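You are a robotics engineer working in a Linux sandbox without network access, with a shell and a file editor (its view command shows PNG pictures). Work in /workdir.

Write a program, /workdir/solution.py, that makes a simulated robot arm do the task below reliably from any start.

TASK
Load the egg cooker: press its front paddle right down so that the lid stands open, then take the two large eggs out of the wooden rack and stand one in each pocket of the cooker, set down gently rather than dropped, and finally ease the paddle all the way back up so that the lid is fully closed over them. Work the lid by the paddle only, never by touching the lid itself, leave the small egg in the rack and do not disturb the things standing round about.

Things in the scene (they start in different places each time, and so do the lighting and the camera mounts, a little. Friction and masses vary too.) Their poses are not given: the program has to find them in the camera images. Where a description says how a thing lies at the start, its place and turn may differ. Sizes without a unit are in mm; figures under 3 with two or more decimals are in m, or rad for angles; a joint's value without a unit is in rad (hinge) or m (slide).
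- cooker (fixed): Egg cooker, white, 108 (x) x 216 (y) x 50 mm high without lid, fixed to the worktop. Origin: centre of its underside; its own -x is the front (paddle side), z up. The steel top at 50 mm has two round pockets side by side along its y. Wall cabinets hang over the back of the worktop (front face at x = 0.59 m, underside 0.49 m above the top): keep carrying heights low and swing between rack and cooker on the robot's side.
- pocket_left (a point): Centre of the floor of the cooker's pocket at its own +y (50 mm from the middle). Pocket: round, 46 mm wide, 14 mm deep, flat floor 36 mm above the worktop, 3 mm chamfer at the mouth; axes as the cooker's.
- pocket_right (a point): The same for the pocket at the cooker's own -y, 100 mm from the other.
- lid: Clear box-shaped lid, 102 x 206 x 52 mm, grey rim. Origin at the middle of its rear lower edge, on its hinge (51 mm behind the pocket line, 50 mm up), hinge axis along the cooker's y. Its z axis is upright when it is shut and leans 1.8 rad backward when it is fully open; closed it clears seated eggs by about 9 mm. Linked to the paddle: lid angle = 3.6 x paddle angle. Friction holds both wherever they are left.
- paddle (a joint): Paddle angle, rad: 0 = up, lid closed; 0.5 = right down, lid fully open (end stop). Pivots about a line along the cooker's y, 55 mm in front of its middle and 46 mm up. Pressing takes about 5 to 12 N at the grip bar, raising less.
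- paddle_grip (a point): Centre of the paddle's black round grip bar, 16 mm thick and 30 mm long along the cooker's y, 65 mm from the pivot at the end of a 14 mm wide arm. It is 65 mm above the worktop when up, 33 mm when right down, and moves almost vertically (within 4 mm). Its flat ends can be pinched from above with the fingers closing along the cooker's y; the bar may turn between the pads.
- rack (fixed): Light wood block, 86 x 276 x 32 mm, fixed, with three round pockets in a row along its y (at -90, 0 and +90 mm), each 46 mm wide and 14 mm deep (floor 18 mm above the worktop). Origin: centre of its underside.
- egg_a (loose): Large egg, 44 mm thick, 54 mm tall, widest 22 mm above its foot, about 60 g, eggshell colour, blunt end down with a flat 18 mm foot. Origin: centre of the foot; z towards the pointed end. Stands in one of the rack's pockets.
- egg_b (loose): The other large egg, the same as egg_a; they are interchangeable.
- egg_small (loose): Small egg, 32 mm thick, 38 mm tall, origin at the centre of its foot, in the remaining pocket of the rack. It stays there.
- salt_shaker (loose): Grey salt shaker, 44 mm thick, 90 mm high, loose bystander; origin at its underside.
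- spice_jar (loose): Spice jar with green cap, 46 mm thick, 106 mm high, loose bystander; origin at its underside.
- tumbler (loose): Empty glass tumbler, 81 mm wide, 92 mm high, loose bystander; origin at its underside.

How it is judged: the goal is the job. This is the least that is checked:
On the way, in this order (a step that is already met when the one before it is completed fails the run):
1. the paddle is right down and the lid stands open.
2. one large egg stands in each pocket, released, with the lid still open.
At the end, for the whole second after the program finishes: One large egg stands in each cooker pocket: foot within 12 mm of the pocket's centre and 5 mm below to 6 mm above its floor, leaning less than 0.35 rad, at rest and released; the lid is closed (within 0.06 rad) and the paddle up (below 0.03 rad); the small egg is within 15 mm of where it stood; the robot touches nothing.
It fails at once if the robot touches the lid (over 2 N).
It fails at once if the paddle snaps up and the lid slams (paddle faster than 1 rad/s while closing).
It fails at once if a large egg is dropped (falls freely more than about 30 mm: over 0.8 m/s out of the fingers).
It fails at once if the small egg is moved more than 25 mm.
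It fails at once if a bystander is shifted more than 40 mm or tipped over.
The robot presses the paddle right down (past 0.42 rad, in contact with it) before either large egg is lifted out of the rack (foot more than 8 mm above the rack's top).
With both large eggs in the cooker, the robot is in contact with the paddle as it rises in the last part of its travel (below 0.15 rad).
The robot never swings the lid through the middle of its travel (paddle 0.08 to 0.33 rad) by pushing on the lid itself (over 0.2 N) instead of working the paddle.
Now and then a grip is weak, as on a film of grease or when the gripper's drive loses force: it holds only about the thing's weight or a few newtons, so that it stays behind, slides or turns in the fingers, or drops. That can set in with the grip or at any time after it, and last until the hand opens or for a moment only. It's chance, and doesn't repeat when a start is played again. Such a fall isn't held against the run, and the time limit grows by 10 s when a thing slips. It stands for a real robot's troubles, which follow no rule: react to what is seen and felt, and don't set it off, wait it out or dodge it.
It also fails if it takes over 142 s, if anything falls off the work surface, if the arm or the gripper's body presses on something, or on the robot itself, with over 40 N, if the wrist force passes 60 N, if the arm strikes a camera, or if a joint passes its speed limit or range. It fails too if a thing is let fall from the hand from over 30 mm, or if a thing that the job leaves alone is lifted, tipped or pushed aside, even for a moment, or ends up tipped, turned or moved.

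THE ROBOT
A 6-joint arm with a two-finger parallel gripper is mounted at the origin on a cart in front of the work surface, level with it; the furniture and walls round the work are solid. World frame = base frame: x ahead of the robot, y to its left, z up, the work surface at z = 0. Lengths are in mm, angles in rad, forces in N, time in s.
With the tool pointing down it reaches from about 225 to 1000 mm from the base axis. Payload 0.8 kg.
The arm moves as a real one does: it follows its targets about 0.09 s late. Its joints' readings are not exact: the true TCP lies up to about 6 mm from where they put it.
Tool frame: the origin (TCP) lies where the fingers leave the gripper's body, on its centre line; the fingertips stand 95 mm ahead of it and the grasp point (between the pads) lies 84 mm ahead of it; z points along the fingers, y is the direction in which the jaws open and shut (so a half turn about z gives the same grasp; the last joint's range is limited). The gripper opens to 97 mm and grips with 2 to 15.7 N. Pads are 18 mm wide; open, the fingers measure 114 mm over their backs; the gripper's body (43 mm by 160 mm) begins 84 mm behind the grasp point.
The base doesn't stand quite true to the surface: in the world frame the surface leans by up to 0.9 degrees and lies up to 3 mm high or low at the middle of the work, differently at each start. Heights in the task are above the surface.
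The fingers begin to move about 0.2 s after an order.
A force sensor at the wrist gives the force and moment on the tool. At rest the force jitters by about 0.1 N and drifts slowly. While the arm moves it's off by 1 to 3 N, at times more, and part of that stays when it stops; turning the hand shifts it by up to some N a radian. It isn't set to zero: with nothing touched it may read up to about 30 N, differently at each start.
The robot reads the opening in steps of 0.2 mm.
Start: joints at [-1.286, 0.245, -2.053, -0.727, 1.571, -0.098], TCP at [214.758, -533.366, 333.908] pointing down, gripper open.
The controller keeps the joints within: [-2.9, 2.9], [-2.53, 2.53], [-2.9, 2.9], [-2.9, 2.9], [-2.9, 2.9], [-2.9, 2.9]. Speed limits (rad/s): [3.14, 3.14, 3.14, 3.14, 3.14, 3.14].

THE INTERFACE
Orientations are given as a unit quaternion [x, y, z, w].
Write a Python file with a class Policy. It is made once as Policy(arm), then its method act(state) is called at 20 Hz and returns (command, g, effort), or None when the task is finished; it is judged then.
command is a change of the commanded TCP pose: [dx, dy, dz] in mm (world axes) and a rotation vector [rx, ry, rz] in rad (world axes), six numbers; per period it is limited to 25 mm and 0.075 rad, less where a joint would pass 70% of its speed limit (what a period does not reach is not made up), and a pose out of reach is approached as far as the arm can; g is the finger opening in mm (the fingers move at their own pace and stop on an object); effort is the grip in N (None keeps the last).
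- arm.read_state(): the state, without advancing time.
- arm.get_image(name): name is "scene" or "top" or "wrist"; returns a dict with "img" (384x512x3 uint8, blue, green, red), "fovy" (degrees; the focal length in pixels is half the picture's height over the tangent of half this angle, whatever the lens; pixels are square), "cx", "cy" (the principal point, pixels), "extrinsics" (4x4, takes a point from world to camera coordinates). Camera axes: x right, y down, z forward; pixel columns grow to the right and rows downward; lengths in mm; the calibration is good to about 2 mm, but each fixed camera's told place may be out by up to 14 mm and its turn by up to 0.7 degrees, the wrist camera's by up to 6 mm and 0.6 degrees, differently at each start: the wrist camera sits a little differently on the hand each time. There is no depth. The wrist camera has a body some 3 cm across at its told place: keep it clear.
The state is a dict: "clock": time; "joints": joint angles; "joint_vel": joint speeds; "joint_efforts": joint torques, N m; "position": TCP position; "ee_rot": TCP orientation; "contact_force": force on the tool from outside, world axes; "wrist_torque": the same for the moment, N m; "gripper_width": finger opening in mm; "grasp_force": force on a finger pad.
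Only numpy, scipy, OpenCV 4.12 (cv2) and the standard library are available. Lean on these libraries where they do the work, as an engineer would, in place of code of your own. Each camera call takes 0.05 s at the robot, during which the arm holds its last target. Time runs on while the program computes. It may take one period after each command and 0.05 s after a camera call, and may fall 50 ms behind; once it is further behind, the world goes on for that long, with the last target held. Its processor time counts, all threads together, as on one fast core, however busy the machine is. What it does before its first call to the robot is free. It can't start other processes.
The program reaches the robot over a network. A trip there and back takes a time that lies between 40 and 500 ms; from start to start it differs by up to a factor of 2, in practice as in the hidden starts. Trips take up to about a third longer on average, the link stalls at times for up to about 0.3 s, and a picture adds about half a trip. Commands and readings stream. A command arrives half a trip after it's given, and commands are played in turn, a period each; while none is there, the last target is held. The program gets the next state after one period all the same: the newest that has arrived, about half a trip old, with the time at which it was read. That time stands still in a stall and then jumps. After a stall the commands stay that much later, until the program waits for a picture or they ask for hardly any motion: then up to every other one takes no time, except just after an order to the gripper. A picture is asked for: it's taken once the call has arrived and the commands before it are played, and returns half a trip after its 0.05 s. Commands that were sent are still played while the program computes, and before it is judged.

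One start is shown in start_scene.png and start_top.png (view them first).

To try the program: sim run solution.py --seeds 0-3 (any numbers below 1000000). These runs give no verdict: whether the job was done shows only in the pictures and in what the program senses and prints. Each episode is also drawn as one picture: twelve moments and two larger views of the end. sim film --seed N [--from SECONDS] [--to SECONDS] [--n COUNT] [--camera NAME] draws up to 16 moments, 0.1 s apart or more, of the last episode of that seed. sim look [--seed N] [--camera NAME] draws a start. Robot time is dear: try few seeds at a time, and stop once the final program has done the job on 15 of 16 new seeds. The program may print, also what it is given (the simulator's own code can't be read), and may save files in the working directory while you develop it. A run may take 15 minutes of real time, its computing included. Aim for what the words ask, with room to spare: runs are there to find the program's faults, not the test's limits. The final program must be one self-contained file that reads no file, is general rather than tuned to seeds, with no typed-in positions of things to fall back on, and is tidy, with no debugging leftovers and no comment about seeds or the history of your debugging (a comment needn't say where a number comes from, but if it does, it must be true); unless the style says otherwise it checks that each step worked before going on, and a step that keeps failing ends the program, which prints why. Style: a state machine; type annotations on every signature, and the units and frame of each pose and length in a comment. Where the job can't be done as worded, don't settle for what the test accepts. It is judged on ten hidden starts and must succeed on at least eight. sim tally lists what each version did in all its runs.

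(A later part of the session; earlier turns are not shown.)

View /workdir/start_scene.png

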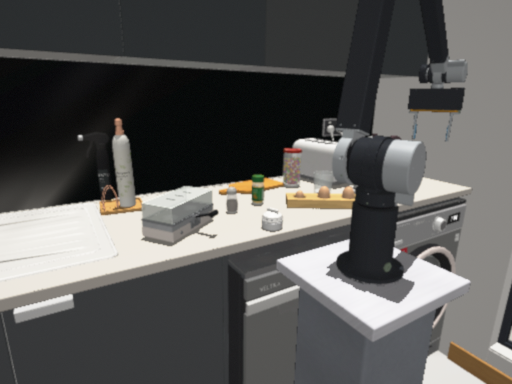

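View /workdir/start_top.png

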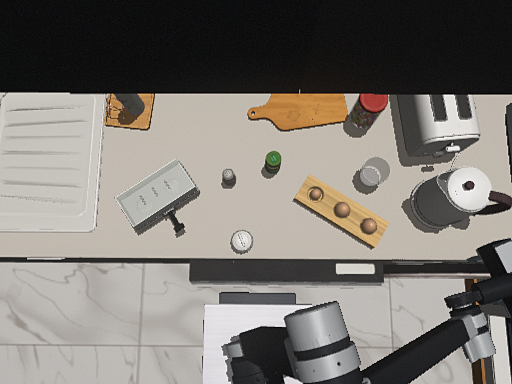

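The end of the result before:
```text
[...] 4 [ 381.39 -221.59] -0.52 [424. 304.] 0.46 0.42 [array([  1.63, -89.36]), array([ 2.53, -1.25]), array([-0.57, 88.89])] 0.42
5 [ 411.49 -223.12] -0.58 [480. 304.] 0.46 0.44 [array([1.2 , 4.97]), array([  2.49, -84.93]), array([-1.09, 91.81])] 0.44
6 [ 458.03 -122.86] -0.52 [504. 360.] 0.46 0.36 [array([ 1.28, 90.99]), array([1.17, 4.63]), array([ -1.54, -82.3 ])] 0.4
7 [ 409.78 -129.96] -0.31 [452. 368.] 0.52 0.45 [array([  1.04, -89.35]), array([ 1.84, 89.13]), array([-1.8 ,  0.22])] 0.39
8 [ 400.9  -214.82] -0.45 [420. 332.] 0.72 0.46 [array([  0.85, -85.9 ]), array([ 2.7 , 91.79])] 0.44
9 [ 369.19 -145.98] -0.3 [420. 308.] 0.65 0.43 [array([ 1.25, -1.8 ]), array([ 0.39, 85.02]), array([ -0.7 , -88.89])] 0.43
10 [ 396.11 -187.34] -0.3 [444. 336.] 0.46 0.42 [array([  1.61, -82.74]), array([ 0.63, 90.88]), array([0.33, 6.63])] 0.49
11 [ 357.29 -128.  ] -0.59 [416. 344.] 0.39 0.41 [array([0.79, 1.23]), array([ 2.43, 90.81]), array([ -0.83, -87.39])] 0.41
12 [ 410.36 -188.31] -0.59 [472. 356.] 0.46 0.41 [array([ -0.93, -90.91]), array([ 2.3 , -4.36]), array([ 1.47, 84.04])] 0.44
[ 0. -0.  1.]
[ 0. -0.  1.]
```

```bash
cd /workdir; python3 - <<'E'
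s=open('solution.py').read()
s=s.replace('''falls to -0.15 on anything else."""
    return -np.minimum(np.abs(view.yellow - (wood - 0.16)), 0.15)''','''falls to -0.3 on anything else."""
    return -np.minimum(np.abs(view.yellow / wood - 0.68), 0.3)''').replace("3) > -0.08)","3) > -0.16)")
open('solution.py','w').write(s)
E
cat > dev/go.sh <<'E'
cd /workdir; cat solution.py dev/wrap.py $2 > dev/run.py; sim run dev/run.py --seeds $1
E
sh dev/go.sh 0; cat $(ls -t data/*.txt|head -1)
```

```text
seed 0: ran (73.58 s, 0.62 s of it while the program computed)
  peaks (forces smoothed over 0.04 s; joint_speed as a share of its limit): {'wrist_N': 17.96, 'joint_speed': 0.31}
  printed:
     72.0 s  done: both eggs stand in the cooker and the lid is shut
    id 474.53
seed 0 drawn, picture: /workdir/pics/film_8_0.png
1 run
0.0 SURVEY
   pic 0 top 0.3
   fit n=8 [ 3.21  1.61 -0.01 -0.   -0.   -0.03] q=1.00
   END SURVEY peakF=4.3 paddle=0.000 held=[0. 0. 0.] [0. 0. 1.] egg=[0. 0. 0.] [0. 0. 1.] hand=[ 376.1  -145.95  164.98   -0.35    0.      0.  ]
2.8 MEASURE_RACK
   pic 1 wrist 4.2
   fit n=8 [-3.41  2.18 -1.32] q=0.87
   pic 2 wrist 5.1
   fit n=8 [-7.75 -2.43  1.19  0.02  0.    0.01] q=1.00
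   fit n=336 [ 0.19  0.59 -0.14] q=1.00
   fit n=336 [-0.03  0.05  0.14] q=1.00
   fit n=336 [-0.11  0.09  0.14] q=0.98
   END MEASURE_RACK peakF=3.8 paddle=0.000 held=[0. 0. 0.] [0. 0. 1.] egg=[0. 0. 0.] [0. 0. 1.] hand=[ 376.1  -145.95  164.98   -0.35    0.      0.  ]
5.1 MEASURE_COOKER
   pic 3 wrist 7.8
   fit n=8 [-13.55  -0.54   5.23   0.01   0.    -0.04] q=0.93
   END MEASURE_COOKER peakF=3.6 paddle=0.000 held=[0. 0. 0.] [0. 0. 1.] egg=[0. 0. 0.] [0. 0. 1.] hand=[409.24 278.64 212.     0.46   0.     0.  ]
7.8 MEASURE_COOKER
   pic 4 wrist 9.0
   fit n=8 [ 0.27  0.31 -0.03  0.   -0.   -0.  ] q=0.99
   END MEASURE_COOKER peakF=1.3 paddle=0.000 held=[0. 0. 0.] [0. 0. 1.] egg=[0. 0. 0.] [0. 0. 1.] hand=[397.57 272.04 217.26   0.42   0.     0.  ]
9.0 OPEN_LID
   END OPEN_LID peakF=15.0 paddle=0.000 held=[0. 0. 0.] [0. 0. 1.] egg=[0. 0. 0.] [0. 0. 1.] hand=[334.39 267.88 142.     0.42   0.     0.  ]
17.5 INSPECT
   pic 5 wrist 19.0
   fit n=8 [-0.  0.] q=0.16
   fit n=8 [ 0.04 -0.37] q=0.21
   fit n=8 [-0.04 -0.36] q=0.21
   fit n=48 [ 0.02 -0.71] q=0.71
   fit n=48 [ 0.2  -0.88] q=0.75
   END INSPECT peakF=2.9 paddle=0.500 held=[0. 0. 0.] [0. 0. 1.] egg=[0. 0. 0.] [0. 0. 1.] hand=[397.54 271.55 217.01   0.42   0.     0.  ]
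19.0 FIND_EGG
   pic 6 wrist 21.4
   fit n=336 [ 0.37 -0.6   0.72 -0.01  0.05  0.  ] q=1.00
   END FIND_EGG peakF=2.8 paddle=0.500 held=[0. 0. 0.] [0. 0. 1.] egg=[446.47 -63.77  42.61] [0. 0. 1.] hand=[432.   -58.05 142.    -0.35   0.     0.  ]
21.4 PICK
   pic 7 wrist 26.6
   fit n=336 [-1.28 -0.01 -1.62  0.01 -0.04 -0.  ] q=0.77
   END PICK peakF=3.4 paddle=0.500 held=[-1.42 -0.1  90.85] [-0.04  0.03 -1.  ] egg=[446.47 -63.77  42.61] [0. 0. 1.] hand=[446.47 -63.77  52.61  -0.35   0.     0.  ]
26.6 CARRY
   END CARRY peakF=3.3 paddle=0.500 held=[-1.42 -0.1  90.85] [-0.04  0.03 -1.  ] egg=[446.47 -63.77  42.61] [0. 0. 1.] hand=[425.57 363.28  92.31   0.42   0.     0.  ]
30.0 SET_DOWN
   pic 8 wrist 30.9
   fit n=336 [ 0.26 -0.19 -0.43  0.02  0.02  0.  ] q=0.80
   pic 9 wrist 37.2
   fit n=336 [0.11 0.36 1.45 0.   0.08 0.  ] q=0.93
   END SET_DOWN peakF=2.4 paddle=0.500 held=[-1.09 -0.02 91.27] [-0.01  0.04 -1.  ] egg=[424.76 362.19  61.91] [ 0.   -0.04  1.  ] hand=[425.24 363.21  63.83   0.42   0.     0.  ]
37.2 INSPECT
   pic 10 wrist 39.5
   fit n=8 [-0. -0.] q=0.17
   fit n=8 [ 0.04 -0.04] q=0.21
   fit n=8 [-0.04  0.4 ] q=0.21
   fit n=48 [ 0.02 -0.36] q=0.79
   fit n=48 [ 0.2 -0.4] q=0.82
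   fit n=336 [-0.2   0.99  0.13] q=0.85
   END INSPECT peakF=1.9 paddle=0.500 held=[-1.09 -0.02 91.27] [-0.01  0.04 -1.  ] egg=[424.76 362.19  61.91] [ 0.   -0.04  1.  ] hand=[397.54 271.55 217.01   0.42   0.     0.  ]
39.5 FIND_EGG
   pic 11 wrist 42.3
   fit n=336 [ 0.   -0.13  0.9   0.03  0.02  0.  ] q=0.98
   END FIND_EGG peakF=4.2 paddle=0.500 held=[-1.09 -0.02 91.27] [-0.01  0.04 -1.  ] egg=[ 415.37 -147.88   41.18] [0. 0. 1.] hand=[ 401.27 -142.62  142.     -0.35    0.      0.  ]
42.3 PICK
   pic 12 wrist 47.5
   fit n=336 [-0.77 -0.01 -0.93  0.01 -0.06 -0.  ] q=0.88
   END PICK peakF=2.0 paddle=0.500 held=[-1.06 -0.03 90.15] [-0.05  0.03 -1.  ] egg=[ 415.37 -147.88   41.18] [0. 0. 1.] hand=[ 415.37 -147.88   51.18   -0.35    0.      0.  ]
47.5 CARRY
   END CARRY peakF=3.8 paddle=0.500 held=[-1.06 -0.03 90.15] [-0.05  0.03 -1.  ] egg=[ 415.37 -147.88   41.18] [0. 0. 1.] hand=[466.11 271.94  90.09   0.42   0.     0.  ]
51.0 SET_DOWN
   pic 13 wrist 51.7
   fit n=336 [ 0.45 -0.14  0.54  0.    0.03 -0.  ] q=0.82
   pic 14 wrist 57.4
   fit n=336 [-0.09  0.16  0.53  0.02  0.06 -0.  ] q=0.92
   END SET_DOWN peakF=2.5 paddle=0.500 held=[-0.62 -0.04 89.59] [-0.02  0.02 -1.  ] egg=[465.12 270.98  61.8 ] [-0.01 -0.02  1.  ] hand=[465.71 271.76  61.22   0.42   0.     0.  ]
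57.4 INSPECT
   pic 15 wrist 59.6
   fit n=8 [-0.   -3.61] q=0.15
   fit n=8 [0.04 0.14] q=0.21
   fit n=8 [-0.04  0.1 ] q=0.20
   fit n=48 [ 0.02 -0.29] q=0.64
   fit n=48 [ 0.2  -0.26] q=0.75
   fit n=336 [-0.07  1.19  0.12] q=0.88
   fit n=336 [-0.33  1.22  0.13] q=0.88
   END INSPECT peakF=2.1 paddle=0.500 held=[-0.62 -0.04 89.59] [-0.02  0.02 -1.  ] egg=[465.12 270.98  61.8 ] [-0.01 -0.02  1.  ] hand=[397.54 271.55 217.01   0.42   0.     0.  ]
59.6 CLOSE_LID
   END CLOSE_LID peakF=19.1 paddle=0.500 held=[-0.62 -0.04 89.59] [-0.02  0.02 -1.  ] egg=[465.12 270.98  61.8 ] [-0.01 -0.02  1.  ] hand=[337.26 269.05  67.47   0.42   0.     0.  ]
69.9 CONFIRM
   pic 16 wrist 72.0
   fit n=8 [-0.    0.01] q=0.99
   fit n=8 [-0.08  0.  ] q=0.99
   fit n=8 [-0.01 -3.83] q=0.01
   END CONFIRM peakF=2.5 paddle=0.000 held=[-0.62 -0.04 89.59] [-0.02  0.02 -1.  ] egg=[465.12 270.98  61.8 ] [-0.01 -0.02  1.  ] hand=[397.54 271.55 217.01   0.42   0.     0.  ]
rack [ 415.44 -147.09    1.18] cooker [444.21 317.92   5.2 ] toperr [ 8.11 -0.42 -1.19] wood 0.38556891679763794 0.433900386095047
```

View /workdir/pics/film_8_0.png

```bash
cd /workdir; cat > dev/tr.py <<'E'
import pickle,sys,numpy as np
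np.set_printoptions(precision=1,suppress=True,linewidth=200)
p,l=pickle.load(open(f'data/{sys.argv[1]}.pkl','rb')); a,b=map(float,sys.argv[2:4]); l=[x for x in l if a<=x[0]['clock']<=b]
for s,h,g,c in l[::int(sys.argv[4]) if len(sys.argv)>4 else 3]: print(f"{s['clock']:.2f} {c} cmd {h[2]:.1f} z {s['position'][2]-88.5:.1f} dxy",s['position'][:2]-h[:2],'F',s['contact_force']-l[0][0]['contact_force'],f"g {g} w {s['gripper_width']:.1f} gf {s['grasp_force']:.1f}")
E
python3 dev/tr.py 474.53 23 26.6 4; python3 dev/tr.py 474.53 31 37; python3 dev/tr.py 474.53 62 70 5
```

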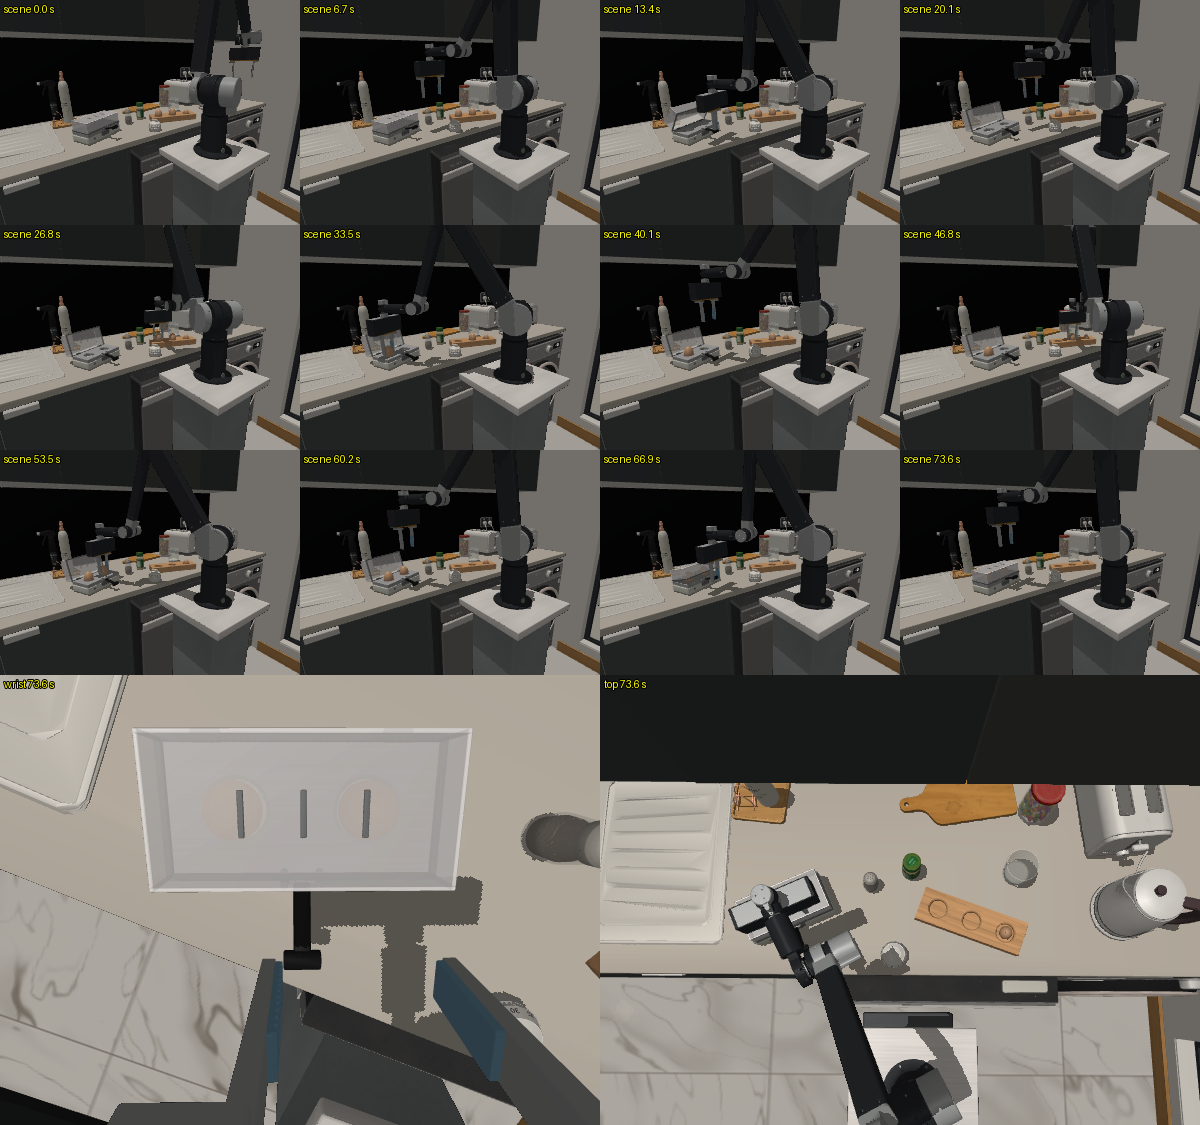

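```text
23.01 PICK cmd 52.7 z 87.0 dxy [ 1.3 -0.5] F [0. 0. 0.] g 64.0 w 64.0 gf 0.0
23.21 PICK cmd 47.6 z 76.8 dxy [ 0.6 -0.6] F [ 0.   0.3 -0.1] g 64.0 w 64.0 gf 0.0
23.42 PICK cmd 46.6 z 62.2 dxy [ 0.1 -0.7] F [ 0.5  0.1 -0.2] g 64.0 w 64.0 gf 0.0
23.59 PICK cmd 44.6 z 52.3 dxy [ 0.  -0.6] F [ 1.5 -0.2 -0.2] g 64.0 w 64.0 gf 0.0
23.81 PICK cmd 42.9 z 47.9 dxy [ 0.  -0.6] F [ 0.6 -0.3 -0.5] g 64.0 w 64.0 gf 0.0
24.02 PICK cmd 42.6 z 46.8 dxy [ 0.2 -0.7] F [ 0.3 -0.1 -0.7] g 64.0 w 64.0 gf 0.0
24.06 PICK cmd 42.6 z 46.3 dxy [ 0.2 -0.7] F [ 0.4 -0.2 -0.9] g 64.0 w 64.0 gf 0.0
24.42 PICK cmd 42.6 z 43.3 dxy [ 0.2 -0.7] F [ 0.6 -0.5 -0.2] g 64.0 w 64.0 gf 0.0
24.60 PICK cmd 42.6 z 43.3 dxy [ 0.2 -0.7] F [ 0.7 -0.4 -0.3] g 0.0 w 64.0 gf 0.0
24.82 PICK cmd 42.6 z 43.3 dxy [ 0.2 -0.7] F [ 0.6 -0.4 -0.3] g 0.0 w 64.0 gf 0.0
25.02 PICK cmd 42.6 z 43.3 dxy [ 0.2 -0.7] F [ 0.7 -0.4 -0.3] g 0.0 w 58.1 gf 0.0
25.23 PICK cmd 42.6 z 43.3 dxy [ 0.  -0.6] F [ 1.  -0.6  0.3] g 0.0 w 42.7 gf 14.0
25.38 PICK cmd 42.6 z 43.3 dxy [ 0.  -0.6] F [ 0.9 -0.5  0.5] g 0.0 w 42.7 gf 14.0
25.59 PICK cmd 48.7 z 43.3 dxy [ 0.  -0.6] F [ 1.  -0.5  0.8] g 0.0 w 42.7 gf 14.0
25.82 PICK cmd 52.6 z 43.3 dxy [ 0.  -0.6] F [ 0.8 -0.5  0.6] g 0.0 w 42.7 gf 14.0
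26.02 PICK cmd 52.6 z 45.5 dxy [-1.  -0.3] F [ 0.2 -0.5 -1.1] g 0.0 w 42.7 gf 14.0
31.07 SET_DOWN cmd 85.2 z 92.4 dxy [ 0.2 -0.1] F [0. 0. 0.] g 0.0 w 42.7 gf 14.0
31.23 SET_DOWN cmd 82.6 z 92.3 dxy [ 0.2 -0.2] F [0.2 0.1 0.1] g 0.0 w 42.7 gf 14.0
31.38 SET_DOWN cmd 81.1 z 92.8 dxy [0.5 0. ] F [0.  0.1 0.1] g 0.0 w 42.7 gf 14.0
31.53 SET_DOWN cmd 78.4 z 86.7 dxy [ 0.2 -0.2] F [0.5 0.4 0.3] g 0.0 w 42.7 gf 14.0
31.68 SET_DOWN cmd 75.2 z 83.4 dxy [-0.1 -0.4] F [ 0.1  0.3 -0.1] g 0.0 w 42.7 gf 14.0
31.82 SET_DOWN cmd 72.0 z 82.1 dxy [ 0.1 -0.2] F [0.5 0.3 0.1] g 0.0 w 42.7 gf 14.0
31.82 SET_DOWN cmd 69.7 z 82.1 dxy [ 0.1 -0.2] F [0.5 0.3 0.1] g 0.0 w 42.7 gf 14.0
32.11 SET_DOWN cmd 68.7 z 75.9 dxy [-0.2 -0.4] F [ 0.1  0.3 -0.4] g 0.0 w 42.7 gf 14.0
32.27 SET_DOWN cmd 68.7 z 75.1 dxy [-0.  -0.3] F [ 0.1  0.  -0.1] g 0.0 w 42.7 gf 14.0
32.40 SET_DOWN cmd 68.7 z 72.6 dxy [ 0.2 -0.2] F [ 0.1  0.5 -0.1] g 0.0 w 42.7 gf 14.0
32.58 SET_DOWN cmd 68.7 z 69.8 dxy [-0.1 -0.4] F [ 0.  0. -0.] g 0.0 w 42.7 gf 14.0
32.71 SET_DOWN cmd 68.6 z 69.2 dxy [-0.2 -0.4] F [ 0.1 -0.  -0.2] g 0.0 w 42.7 gf 14.0
32.86 SET_DOWN cmd 68.3 z 69.2 dxy [-0.2 -0.4] F [ 0.   0.1 -0.1] g 0.0 w 42.7 gf 14.0
33.02 SET_DOWN cmd 68.0 z 69.2 dxy [-0.2 -0.4] F [-0.1  0.  -0.1] g 0.0 w 42.7 gf 14.0
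33.18 SET_DOWN cmd 67.7 z 69.3 dxy [-0.1 -0.4] F [0.4 0.2 0.3] g 0.0 w 42.7 gf 14.0
33.32 SET_DOWN cmd 67.4 z 69.4 dxy [-0.  -0.4] F [ 0.2 -0.1  0.1] g 0.0 w 42.7 gf 14.0
33.48 SET_DOWN cmd 67.1 z 68.7 dxy [-0.1 -0.4] F [ 0.1  0.2 -0.1] g 0.0 w 42.7 gf 14.0
33.62 SET_DOWN cmd 66.8 z 68.3 dxy [-0.1 -0.4] F [ 0.2  0.2 -0.3] g 0.0 w 42.7 gf 14.0
33.77 SET_DOWN cmd 66.5 z 68.0 dxy [-0.1 -0.4] F [ 0.3  0.1 -0.2] g 0.0 w 42.7 gf 14.0
33.91 SET_DOWN cmd 66.2 z 67.8 dxy [-0.  -0.4] F [ 0.2 -0.  -0. ] g 0.0 w 42.7 gf 14.0
34.03 SET_DOWN cmd 65.9 z 67.6 dxy [-0.  -0.4] F [-0.1  0.  -0. ] g 0.0 w 42.7 gf 14.0
34.22 SET_DOWN cmd 65.6 z 67.2 dxy [ 0.  -0.4] F [-0.1  0.1 -0.2] g 0.0 w 42.7 gf 14.0
34.38 SET_DOWN cmd 65.3 z 66.9 dxy [ 0.  -0.3] F [ 0.2  0.1 -0.1] g 0.0 w 42.7 gf 14.0
34.48 SET_DOWN cmd 65.0 z 66.7 dxy [ 0.  -0.3] F [ 0.2  0.1 -0.1] g 0.0 w 42.7 gf 14.0
34.68 SET_DOWN cmd 64.7 z 66.3 dxy [ 0.1 -0.3] F [ 0.2 -0.   0.1] g 0.0 w 42.7 gf 14.0
34.81 SET_DOWN cmd 64.4 z 66.1 dxy [ 0.1 -0.3] F [ 0.3  0.2 -0. ] g 0.0 w 42.7 gf 14.0
34.98 SET_DOWN cmd 64.1 z 65.8 dxy [ 0.1 -0.3] F [ 0.2  0.  -0.2] g 0.0 w 42.7 gf 14.0
35.12 SET_DOWN cmd 63.8 z 65.5 dxy [ 0.1 -0.3] F [ 0.3 -0.  -0.2] g 0.0 w 42.7 gf 14.0
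35.26 SET_DOWN cmd 63.8 z 65.2 dxy [ 0.4 -0.5] F [ 0.2 -0.2  0. ] g 0.0 w 42.7 gf 14.0
35.42 SET_DOWN cmd 63.8 z 64.9 dxy [ 0.5 -0.6] F [ 0.1 -0.2 -0.2] g 0.0 w 42.7 gf 14.0
35.58 SET_DOWN cmd 63.8 z 64.7 dxy [ 0.5 -0.6] F [ 0.2 -0.1 -0.1] g 0.0 w 42.7 gf 14.0
35.69 SET_DOWN cmd 63.8 z 64.7 dxy [ 0.5 -0.6] F [ 0.1 -0.1 -0.1] g 64.0 w 42.7 gf 14.0
35.86 SET_DOWN cmd 63.8 z 64.7 dxy [ 0.5 -0.6] F [ 0.1 -0.1 -0.2] g 64.0 w 42.7 gf 14.0
36.02 SET_DOWN cmd 63.8 z 64.7 dxy [ 0.5 -0.6] F [-0.  -0.1 -0.2] g 64.0 w 42.7 gf 14.0
36.15 SET_DOWN cmd 63.8 z 64.7 dxy [ 0.5 -0.6] F [-0.1 -0.  -0.1] g 64.0 w 42.7 gf 14.0
36.33 SET_DOWN cmd 63.8 z 64.5 dxy [ 0.2 -0.8] F [0.  0.  0.4] g 64.0 w 60.3 gf 0.0
36.47 SET_DOWN cmd 63.8 z 64.4 dxy [ 0.1 -0.8] F [0.  0.1 0.4] g 64.0 w 63.8 gf 0.0
36.62 SET_DOWN cmd 63.8 z 64.4 dxy [ 0.1 -0.8] F [-0.1  0.1  0.3] g 64.0 w 64.0 gf 0.0
62.02 CLOSE_LID cmd 31.3 z 31.9 dxy [ 0.  -0.4] F [0. 0. 0.] g 0.0 w 41.8 gf 0.0
62.24 CLOSE_LID cmd 31.3 z 31.8 dxy [ 0.3 -1.1] F [ 4.  -6.9 -0.4] g 0.0 w 30.0 gf 14.0
62.52 CLOSE_LID cmd 33.0 z 31.8 dxy [ 0.6 -1. ] F [ 4.  -7.  -0.3] g 0.0 w 30.0 gf 14.0
62.77 CLOSE_LID cmd 35.9 z 31.8 dxy [ 0.9 -0.8] F [ 4.  -6.9 -0.3] g 0.0 w 30.0 gf 14.0
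63.00 CLOSE_LID cmd 38.7 z 32.1 dxy [ 1.2 -0.6] F [ 8.5 -3.9 -6.3] g 0.0 w 30.0 gf 14.0
63.27 CLOSE_LID cmd 41.6 z 34.4 dxy [ 1.1 -0.6] F [ 6.9 -4.6 -8.2] g 0.0 w 30.0 gf 14.0
63.49 CLOSE_LID cmd 44.5 z 37.0 dxy [ 0.8 -0.7] F [ 6.9 -3.9 -7.9] g 0.0 w 30.0 gf 14.0
63.77 CLOSE_LID cmd 47.4 z 40.1 dxy [ 0.4 -0.9] F [ 6.8 -4.1 -8.2] g 0.0 w 30.0 gf 14.0
64.03 CLOSE_LID cmd 50.2 z 43.0 dxy [ 0. -1.] F [ 6.1 -3.9 -7.6] g 0.0 w 30.0 gf 14.0
64.26 CLOSE_LID cmd 53.1 z 45.6 dxy [-0.4 -1.2] F [ 5.5 -4.2 -7.3] g 0.0 w 30.0 gf 14.0
64.51 CLOSE_LID cmd 56.0 z 48.5 dxy [-0.8 -1.3] F [ 6.7 -3.9 -6.7] g 0.0 w 30.0 gf 14.0
64.77 CLOSE_LID cmd 58.8 z 51.6 dxy [-1.3 -1.5] F [ 9.4 -2.7 -7.2] g 0.0 w 30.0 gf 14.0
64.99 CLOSE_LID cmd 61.6 z 54.2 dxy [-1.9 -1.8] F [12.2 -1.4 -7.6] g 0.0 w 30.0 gf 14.0
65.26 CLOSE_LID cmd 61.6 z 57.1 dxy [-1.7 -1.6] F [11.8 -2.6 -7.6] g 0.0 w 30.0 gf 14.0
65.50 CLOSE_LID cmd 61.6 z 59.2 dxy [-1.4 -1.5] F [12.1 -3.  -7.3] g 0.0 w 30.0 gf 14.0
65.77 CLOSE_LID cmd 62.0 z 59.2 dxy [-1.4 -1.5] F [11.8 -3.  -6.8] g 0.0 w 30.0 gf 14.0
66.00 CLOSE_LID cmd 62.5 z 59.2 dxy [-1.4 -1.5] F [11.9 -3.1 -6.9] g 0.0 w 30.0 gf 14.0
66.27 CLOSE_LID cmd 63.0 z 59.6 dxy [-1.4 -1.5] F [12.  -2.9 -7.4] g 0.0 w 30.0 gf 14.0
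66.52 CLOSE_LID cmd 63.5 z 60.1 dxy [-1.3 -1.5] F [13.1 -2.5 -7.8] g 0.0 w 30.0 gf 14.0
66.77 CLOSE_LID cmd 64.0 z 60.6 dxy [-1.2 -1.4] F [12.9 -2.8 -7.5] g 0.0 w 30.0 gf 14.0
66.97 CLOSE_LID cmd 64.5 z 61.1 dxy [-1.2 -1.4] F [13.7 -2.5 -7.7] g 0.0 w 30.0 gf 14.0
67.26 CLOSE_LID cmd 65.0 z 61.7 dxy [-1.1 -1.4] F [13.1 -2.6 -7.6] g 0.0 w 30.0 gf 14.0
67.50 CLOSE_LID cmd 65.5 z 62.2 dxy [-1.  -1.3] F [13.1 -2.7 -7.7] g 0.0 w 30.0 gf 14.0
67.78 CLOSE_LID cmd 66.0 z 62.8 dxy [-0.9 -1.3] F [13.5 -2.8 -7.8] g 0.0 w 30.0 gf 14.0
68.02 CLOSE_LID cmd 66.5 z 63.3 dxy [-0.9 -1.3] F [13.6 -2.7 -7.8] g 0.0 w 30.0 gf 14.0
68.26 CLOSE_LID cmd 67.0 z 63.8 dxy [-0.8 -1.2] F [13.6 -2.7 -8.1] g 0.0 w 30.0 gf 14.0
68.48 CLOSE_LID cmd 67.5 z 64.3 dxy [-0.7 -1.2] F [14.1 -2.7 -8.1] g 0.0 w 30.0 gf 14.0
68.77 CLOSE_LID cmd 67.5 z 64.9 dxy [-0.6 -1.1] F [14.3 -2.5 -8.3] g 0.0 w 30.0 gf 14.0
69.02 CLOSE_LID cmd 67.5 z 65.3 dxy [-0.5 -1.1] F [14.7 -2.4 -9.6] g 0.0 w 30.0 gf 14.0
69.28 CLOSE_LID cmd 67.5 z 65.3 dxy [-0.5 -1.1] F [14.6 -2.2 -9.6] g 64.0 w 30.0 gf 14.0
69.53 CLOSE_LID cmd 67.5 z 65.3 dxy [-0.5 -1.1] F [14.6 -2.3 -9.8] g 64.0 w 30.0 gf 14.0
69.76 CLOSE_LID cmd 67.5 z 66.0 dxy [-1.4 -0.5] F [-0.1 -0.5  0.4] g 64.0 w 54.4 gf 0.0
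```

```bash
cd /workdir; cat > dev/ed.py <<'E'
def edit(*pairs):
    s=open('/workdir/solution.py').read()
    for a,b in pairs:
        assert s.count(a)==1,(s.count(a),a)
        s=s.replace(a,b)
    open('/workdir/solution.py','w').write(s)
E
cd dev; python3 - <<'E'
from ed import edit
edit(('''falls to -0.3 on anything else."""
    return -np.minimum(np.abs(view.yellow / wood - 0.68), 0.3)''','''falls to -0.3 on wood and on colourless things."""
    return np.interp(view.yellow / wood, (0.05, 0.68, 1.0), (-0.3, 0, -0.3)).astype(np.float32)'''),
("3) > -0.16)","3) > -0.12)"),
("Callable, Generator, Optional","Callable, Generator, Iterable, Iterator, Optional"),
("path: Sequence[Hand]","path: Iterable[Hand]"),
('''hand_for: Callable[[float], Hand], goal: float) -> Steps:
        """Lead the paddle along its arc to an angle (rad); returns whether it jammed."""
        count = int(abs(goal - self.paddle) / PADDLE_SPEED / PERIOD) + 2
        path = [hand_for(angle) for angle in np.linspace(self.paddle, goal, count)]
        return (yield from self.robot.follow(path, self.robot.pushed(22)))
''','''hand_for: Callable[[float], Hand], goal: float, unloaded: Array) -> Steps:
        """Lead the paddle along its arc to an angle (rad); returns whether it jammed.

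        The hand yields sideways to any force beyond the `unloaded` reading (N, world).
        """
        def path() -> Iterator[Hand]:
            count = int(abs(goal - self.paddle) / PADDLE_SPEED / PERIOD) + 2
            give = np.zeros(6)
            for angle in np.linspace(self.paddle, goal, count):
                load = self.robot.state["contact_force"] - unloaded
                give[:2] = np.clip(give[:2] + SIDE_GIVE * PERIOD * load[:2], -3, 3)
                yield hand_for(angle) + give

        return (yield from self.robot.follow(path(), self.robot.pushed(22)))
'''),
("GRIP = 14.0","SIDE_GIVE = 0.08  # mm/s per N of side load on the paddle\nGRIP = 14.0"),
('''        yield from robot.move(raised(on_bar(self.paddle), 6))
''','''        unloaded = np.array(robot.state["contact_force"])
        yield from robot.move(raised(on_bar(self.paddle), 6))
'''),
("PADDLE_DOWN - 0.03)","PADDLE_DOWN - 0.03, unloaded)"),
('''        yield from robot.rise()
        robot.opening = JAWS_EGG
        return State.INSPECT''','''        yield from robot.rise()
        yield from robot.jaws(JAWS_EGG)
        return State.INSPECT'''),
('''        yield from robot.travel(at_bar(self.paddle))
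''','''        unloaded = np.array(robot.state["contact_force"])
        yield from robot.travel(at_bar(self.paddle))
'''),
("(at_bar, 0.03)):\n            yield from robot.creep(6, 5)","(at_bar, 0.0, unloaded)):\n            yield from robot.creep(7, 4)"),
('''        yield from self.robot.travel(hand_at(self.cooker, COOKER_VIEWPOINT))''','''        yield from self.robot.rise()
        self.robot.opening = JAWS_WIDE
        yield from self.robot.move(hand_at(self.cooker, COOKER_VIEWPOINT))'''),
('''        yield from robot.travel(grasp)
''','''        robot.opening = JAWS_EGG
        yield from robot.travel(grasp)
'''),
("slid < 3 and","slid < 4 and"),
("raised(goal, 2), SLOW","raised(goal, 1), SLOW"),("creep(-5, 1.5)","creep(-7, 1.5)"),
)
E
sh go.sh 1-4; cd ..; for f in $(ls -tr data/*.txt|tail -4); do echo $f; grep -E -B1 "END (PICK|SET|OPEN|CLOSE|INSP)" $f | cut -c1-150| grep -v '^--'; done
```

```text
seed 1: ran (77.46 s, 0.85 s of it while the program computed)
  peaks (forces smoothed over 0.04 s; joint_speed as a share of its limit): {'wrist_N': 22.81, 'joint_speed': 0.31}
  printed:
     75.9 s  done: both eggs stand in the cooker and the lid is shut
    id 431.59
seed 2: ran (76.42 s, 0.81 s of it while the program computed)
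  peaks (forces smoothed over 0.04 s; joint_speed as a share of its limit): {'wrist_N': 24.07, 'joint_speed': 0.37}
  printed:
     74.8 s  done: both eggs stand in the cooker and the lid is shut
    id 460.23
seed 3: ran (72.14 s, 0.78 s of it while the program computed)
  peaks (forces smoothed over 0.04 s; joint_speed as a share of its limit): {'wrist_N': 20.37, 'joint_speed': 0.31}
  printed:
     70.6 s  done: both eggs stand in the cooker and the lid is shut
    id 451.16
seed 4: ran (76.43 s, 0.76 s of it while the program computed)
  peaks (forces smoothed over 0.04 s; joint_speed as a share of its limit): {'wrist_N': 29.47, 'joint_speed': 0.3}
  printed:
     74.8 s  done: both eggs stand in the cooker and the lid is shut
    id 467.53
seed 1 drawn, picture: /workdir/pics/film_12_1.png
seed 2 drawn, picture: /workdir/pics/film_12_2.png
seed 3 drawn, picture: /workdir/pics/film_12_3.png
seed 4 drawn, picture: /workdir/pics/film_12_4.png
4 run
data/451.16.txt
8.8 OPEN_LID
   END OPEN_LID peakF=13.7 paddle=0.000 held=[0. 0. 0.] [0. 0. 1.] egg=[0. 0. 0.] [0. 0. 1.] hand=[379.14 199.75 142.     0.61   0.     0.  ]
   fit n=48 [ 0.2  -0.44] q=0.82
   END INSPECT peakF=1.8 paddle=0.498 held=[0. 0. 0.] [0. 0. 1.] egg=[0. 0. 0.] [0. 0. 1.] hand=[436.91 216.97 209.96   0.61   0.     0.  ]
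   fit n=336 [-0.28 -0.14 -0.66 -0.01 -0.04 -0.  ] q=0.90
   END PICK peakF=2.6 paddle=0.498 held=[-0.48 -0.08 89.86] [-0.04  0.01 -1.  ] egg=[ 483.89 -160.14   37.36] [0. 0. 1.] hand=[ 483.89 -160.14   47.36
   fit n=336 [-0.18  0.55  0.04 -0.    0.    0.  ] q=0.97
   END SET_DOWN peakF=6.3 paddle=0.498 held=[ 0.6  -0.07 88.78] [-0.02  0.   -1.  ] egg=[449.39 310.49  57.12] [-0.02 -0.02  1.  ] hand=[448.88 310.2 
   fit n=336 [-0.98  0.33  0.15] q=0.83
   END INSPECT peakF=2.0 paddle=0.498 held=[ 0.6  -0.07 88.78] [-0.02  0.   -1.  ] egg=[449.39 310.49  57.12] [-0.02 -0.02  1.  ] hand=[436.91 216.97 
   fit n=336 [-0.23 -0.01 -0.4  -0.01 -0.02 -0.  ] q=0.83
   END PICK peakF=2.5 paddle=0.498 held=[-0.47 -0.11 89.58] [-0.03  0.   -1.  ] egg=[ 390.02 -313.03   35.09] [0. 0. 1.] hand=[ 390.02 -313.03   45.09
   fit n=336 [-0.17  0.54  0.2  -0.   -0.03 -0.  ] q=0.92
   END SET_DOWN peakF=7.5 paddle=0.498 held=[ 0.61  0.01 88.57] [ 0.01 -0.02 -1.  ] egg=[506.91 228.6   57.48] [-0.    0.02  1.  ] hand=[506.23 228.39
   fit n=336 [-0.98  0.47  0.15] q=0.89
   END INSPECT peakF=1.9 paddle=0.500 held=[ 0.61  0.01 88.57] [ 0.01 -0.02 -1.  ] egg=[506.91 228.6   57.48] [-0.    0.02  1.  ] hand=[436.91 216.97 
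59.1 CLOSE_LID
   END CLOSE_LID peakF=21.6 paddle=0.500 held=[ 0.61  0.01 88.57] [ 0.01 -0.02 -1.  ] egg=[506.91 228.6   57.48] [-0.    0.02  1.  ] hand=[382.83 201.
data/431.59.txt
10.6 OPEN_LID
   END OPEN_LID peakF=16.8 paddle=0.000 held=[0. 0. 0.] [0. 0. 1.] egg=[0. 0. 0.] [0. 0. 1.] hand=[369.56 204.67 142.     0.74   0.     0.  ]
   fit n=48 [ 0.2  -0.32] q=0.82
   END INSPECT peakF=1.6 paddle=0.500 held=[0. 0. 0.] [0. 0. 1.] egg=[0. 0. 0.] [0. 0. 1.] hand=[429.49 230.36 212.07   0.74   0.     0.  ]
   fit n=336 [-0.44 -0.27 -0.69 -0.01 -0.   -0.  ] q=0.97
   END PICK peakF=3.0 paddle=0.500 held=[-0.64 -0.   89.9 ] [-0.01 -0.01 -1.  ] egg=[ 454.09 -175.64   40.55] [0. 0. 1.] hand=[ 454.09 -175.64   50.55
   fit n=336 [-0.23  0.16  0.17  0.03  0.01  0.  ] q=0.97
   END SET_DOWN peakF=8.4 paddle=0.500 held=[ 0.2   0.13 89.71] [-0.01 -0.01 -1.  ] egg=[425.44 323.47  57.88] [-0.02  0.    1.  ] hand=[424.99 323.58
   fit n=336 [-0.39 -0.03  0.13] q=1.00
   END INSPECT peakF=2.3 paddle=0.500 held=[ 0.2   0.13 89.71] [-0.01 -0.01 -1.  ] egg=[425.44 323.47  57.88] [-0.02  0.    1.  ] hand=[429.49 230.36 
   fit n=336 [-0.34 -0.14 -0.01 -0.02 -0.01 -0.  ] q=0.96
   END PICK peakF=1.9 paddle=0.500 held=[-0.65  0.03 89.23] [-0.01 -0.01 -1.  ] egg=[ 373.76 -336.49   40.88] [0. 0. 1.] hand=[ 373.76 -336.49   50.88
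   fit n=336 [ 0.06  0.08  0.41  0.04  0.01 -0.  ] q=0.93
   END SET_DOWN peakF=8.2 paddle=0.500 held=[-0.1   0.2  89.21] [-0.01 -0.01 -1.  ] egg=[493.03 249.56  56.76] [-0.02  0.    1.  ] hand=[492.61 250.02
   fit n=336 [0.19 0.31 0.14] q=1.00
   END INSPECT peakF=3.5 paddle=0.500 held=[-0.1   0.2  89.21] [-0.01 -0.01 -1.  ] egg=[493.03 249.56  56.76] [-0.02  0.    1.  ] hand=[429.49 230.36 
65.0 CLOSE_LID
   END CLOSE_LID peakF=23.4 paddle=0.500 held=[-0.1   0.2  89.21] [-0.01 -0.01 -1.  ] egg=[493.03 249.56  56.76] [-0.02  0.    1.  ] hand=[372.7  208.
data/460.23.txt
9.9 OPEN_LID
   END OPEN_LID peakF=19.4 paddle=0.000 held=[0. 0. 0.] [0. 0. 1.] egg=[0. 0. 0.] [0. 0. 1.] hand=[362.75 292.5  142.     0.44   0.     0.  ]
   fit n=48 [ 0.2  -0.32] q=0.75
   END INSPECT peakF=1.5 paddle=0.500 held=[0. 0. 0.] [0. 0. 1.] egg=[0. 0. 0.] [0. 0. 1.] hand=[424.41 299.81 214.06   0.44   0.     0.  ]
   fit n=336 [-0.79 -0.58 -0.63 -0.01 -0.02 -0.  ] q=0.90
   END PICK peakF=2.2 paddle=0.500 held=[-0.83  0.32 89.83] [-0.02 -0.   -1.  ] egg=[492.48 -64.01  38.39] [0. 0. 1.] hand=[492.48 -64.01  48.39  -0.3
   fit n=336 [-0.36  0.26 -0.37  0.01 -0.01  0.  ] q=0.91
   END SET_DOWN peakF=9.0 paddle=0.500 held=[ 0.07  0.07 88.85] [ 0.02 -0.   -1.  ] egg=[451.03 389.15  60.95] [0.02 0.01 1.  ] hand=[450.91 389.37  5
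   fit n=336 [ 0.72 -0.46  0.14] q=0.87
   END INSPECT peakF=3.6 paddle=0.500 held=[ 0.07  0.07 88.85] [ 0.02 -0.   -1.  ] egg=[451.03 389.15  60.95] [0.02 0.01 1.  ] hand=[424.41 299.81 214
   fit n=336 [-0.83 -0.08 -0.32 -0.01 -0.01 -0.  ] q=0.91
   END PICK peakF=1.9 paddle=0.500 held=[-0.99  0.22 89.51] [-0.02 -0.   -1.  ] egg=[ 442.54 -138.59   37.5 ] [0. 0. 1.] hand=[ 442.54 -138.59   47.5 
   fit n=336 [-0.01  0.24  0.28 -0.02 -0.01 -0.  ] q=0.97
   END SET_DOWN peakF=9.7 paddle=0.500 held=[-0.39  0.19 89.14] [ 0.03  0.01 -1.  ] egg=[493.99 298.65  59.76] [0.03 0.   1.  ] hand=[493.92 299.22  5
   fit n=336 [ 1.02 -0.74  0.14] q=0.94
   END INSPECT peakF=6.7 paddle=0.500 held=[-0.39  0.19 89.14] [ 0.03  0.01 -1.  ] egg=[493.99 298.65  59.76] [0.03 0.   1.  ] hand=[424.41 299.81 214
63.3 CLOSE_LID
   END CLOSE_LID peakF=24.2 paddle=0.500 held=[-0.39  0.19 89.14] [ 0.03  0.01 -1.  ] egg=[493.99 298.65  59.76] [0.03 0.   1.  ] hand=[366.57 295.48 
data/467.53.txt
9.3 OPEN_LID
   END OPEN_LID peakF=16.5 paddle=0.000 held=[0. 0. 0.] [0. 0. 1.] egg=[0. 0. 0.] [0. 0. 1.] hand=[361.94 231.35 142.     0.45   0.     0.  ]
   fit n=48 [ 0.2  -0.46] q=0.75
   END INSPECT peakF=1.6 paddle=0.497 held=[0. 0. 0.] [0. 0. 1.] egg=[0. 0. 0.] [0. 0. 1.] hand=[425.43 240.08 213.98   0.45   0.     0.  ]
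   fit n=336 [-0.64  0.09 -0.87 -0.01 -0.02  0.  ] q=0.90
   END PICK peakF=4.0 paddle=0.497 held=[-0.87  0.01 90.08] [-0.02  0.   -1.  ] egg=[ 425.93 -241.57   43.36] [0. 0. 1.] hand=[ 425.93 -241.57   53.36
   fit n=336 [ 0.13  0.11  0.47  0.02  0.02 -0.  ] q=1.00
   END SET_DOWN peakF=10.3 paddle=0.497 held=[-0.15  0.06 89.71] [-0.02 -0.01 -1.  ] egg=[450.18 328.45  58.88] [-0.02 -0.    1.  ] hand=[449.83 328.8
   fit n=336 [-0.08  0.8   0.13] q=0.96
   END INSPECT peakF=6.5 paddle=0.500 held=[-0.15  0.06 89.71] [-0.02 -0.01 -1.  ] egg=[450.18 328.45  58.88] [-0.02 -0.    1.  ] hand=[425.43 240.08 
   fit n=336 [-0.61  0.05 -1.22 -0.02 -0.03  0.  ] q=0.91
   END PICK peakF=2.6 paddle=0.500 held=[-0.86  0.03 90.45] [-0.04  0.   -1.  ] egg=[ 379.23 -318.39   44.14] [0. 0. 1.] hand=[ 379.23 -318.39   54.14
   fit n=336 [-0.23  0.25  0.03  0.03  0.01 -0.  ] q=1.00
   END SET_DOWN peakF=8.1 paddle=0.500 held=[ 0.07  0.17 89.6 ] [-0.02 -0.02 -1.  ] egg=[493.16 238.16  59.08] [-0.02  0.01  1.  ] hand=[492.68 238.58
   fit n=336 [0.15 0.46 0.13] q=1.00
   END INSPECT peakF=1.9 paddle=0.500 held=[ 0.07  0.17 89.6 ] [-0.02 -0.02 -1.  ] egg=[493.16 238.16  59.08] [-0.02  0.01  1.  ] hand=[425.43 240.08 
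63.4 CLOSE_LID
   END CLOSE_LID peakF=30.5 paddle=0.500 held=[ 0.07  0.17 89.6 ] [-0.02 -0.02 -1.  ] egg=[493.16 238.16  59.08] [-0.02  0.01  1.  ] hand=[365.72 233.
```

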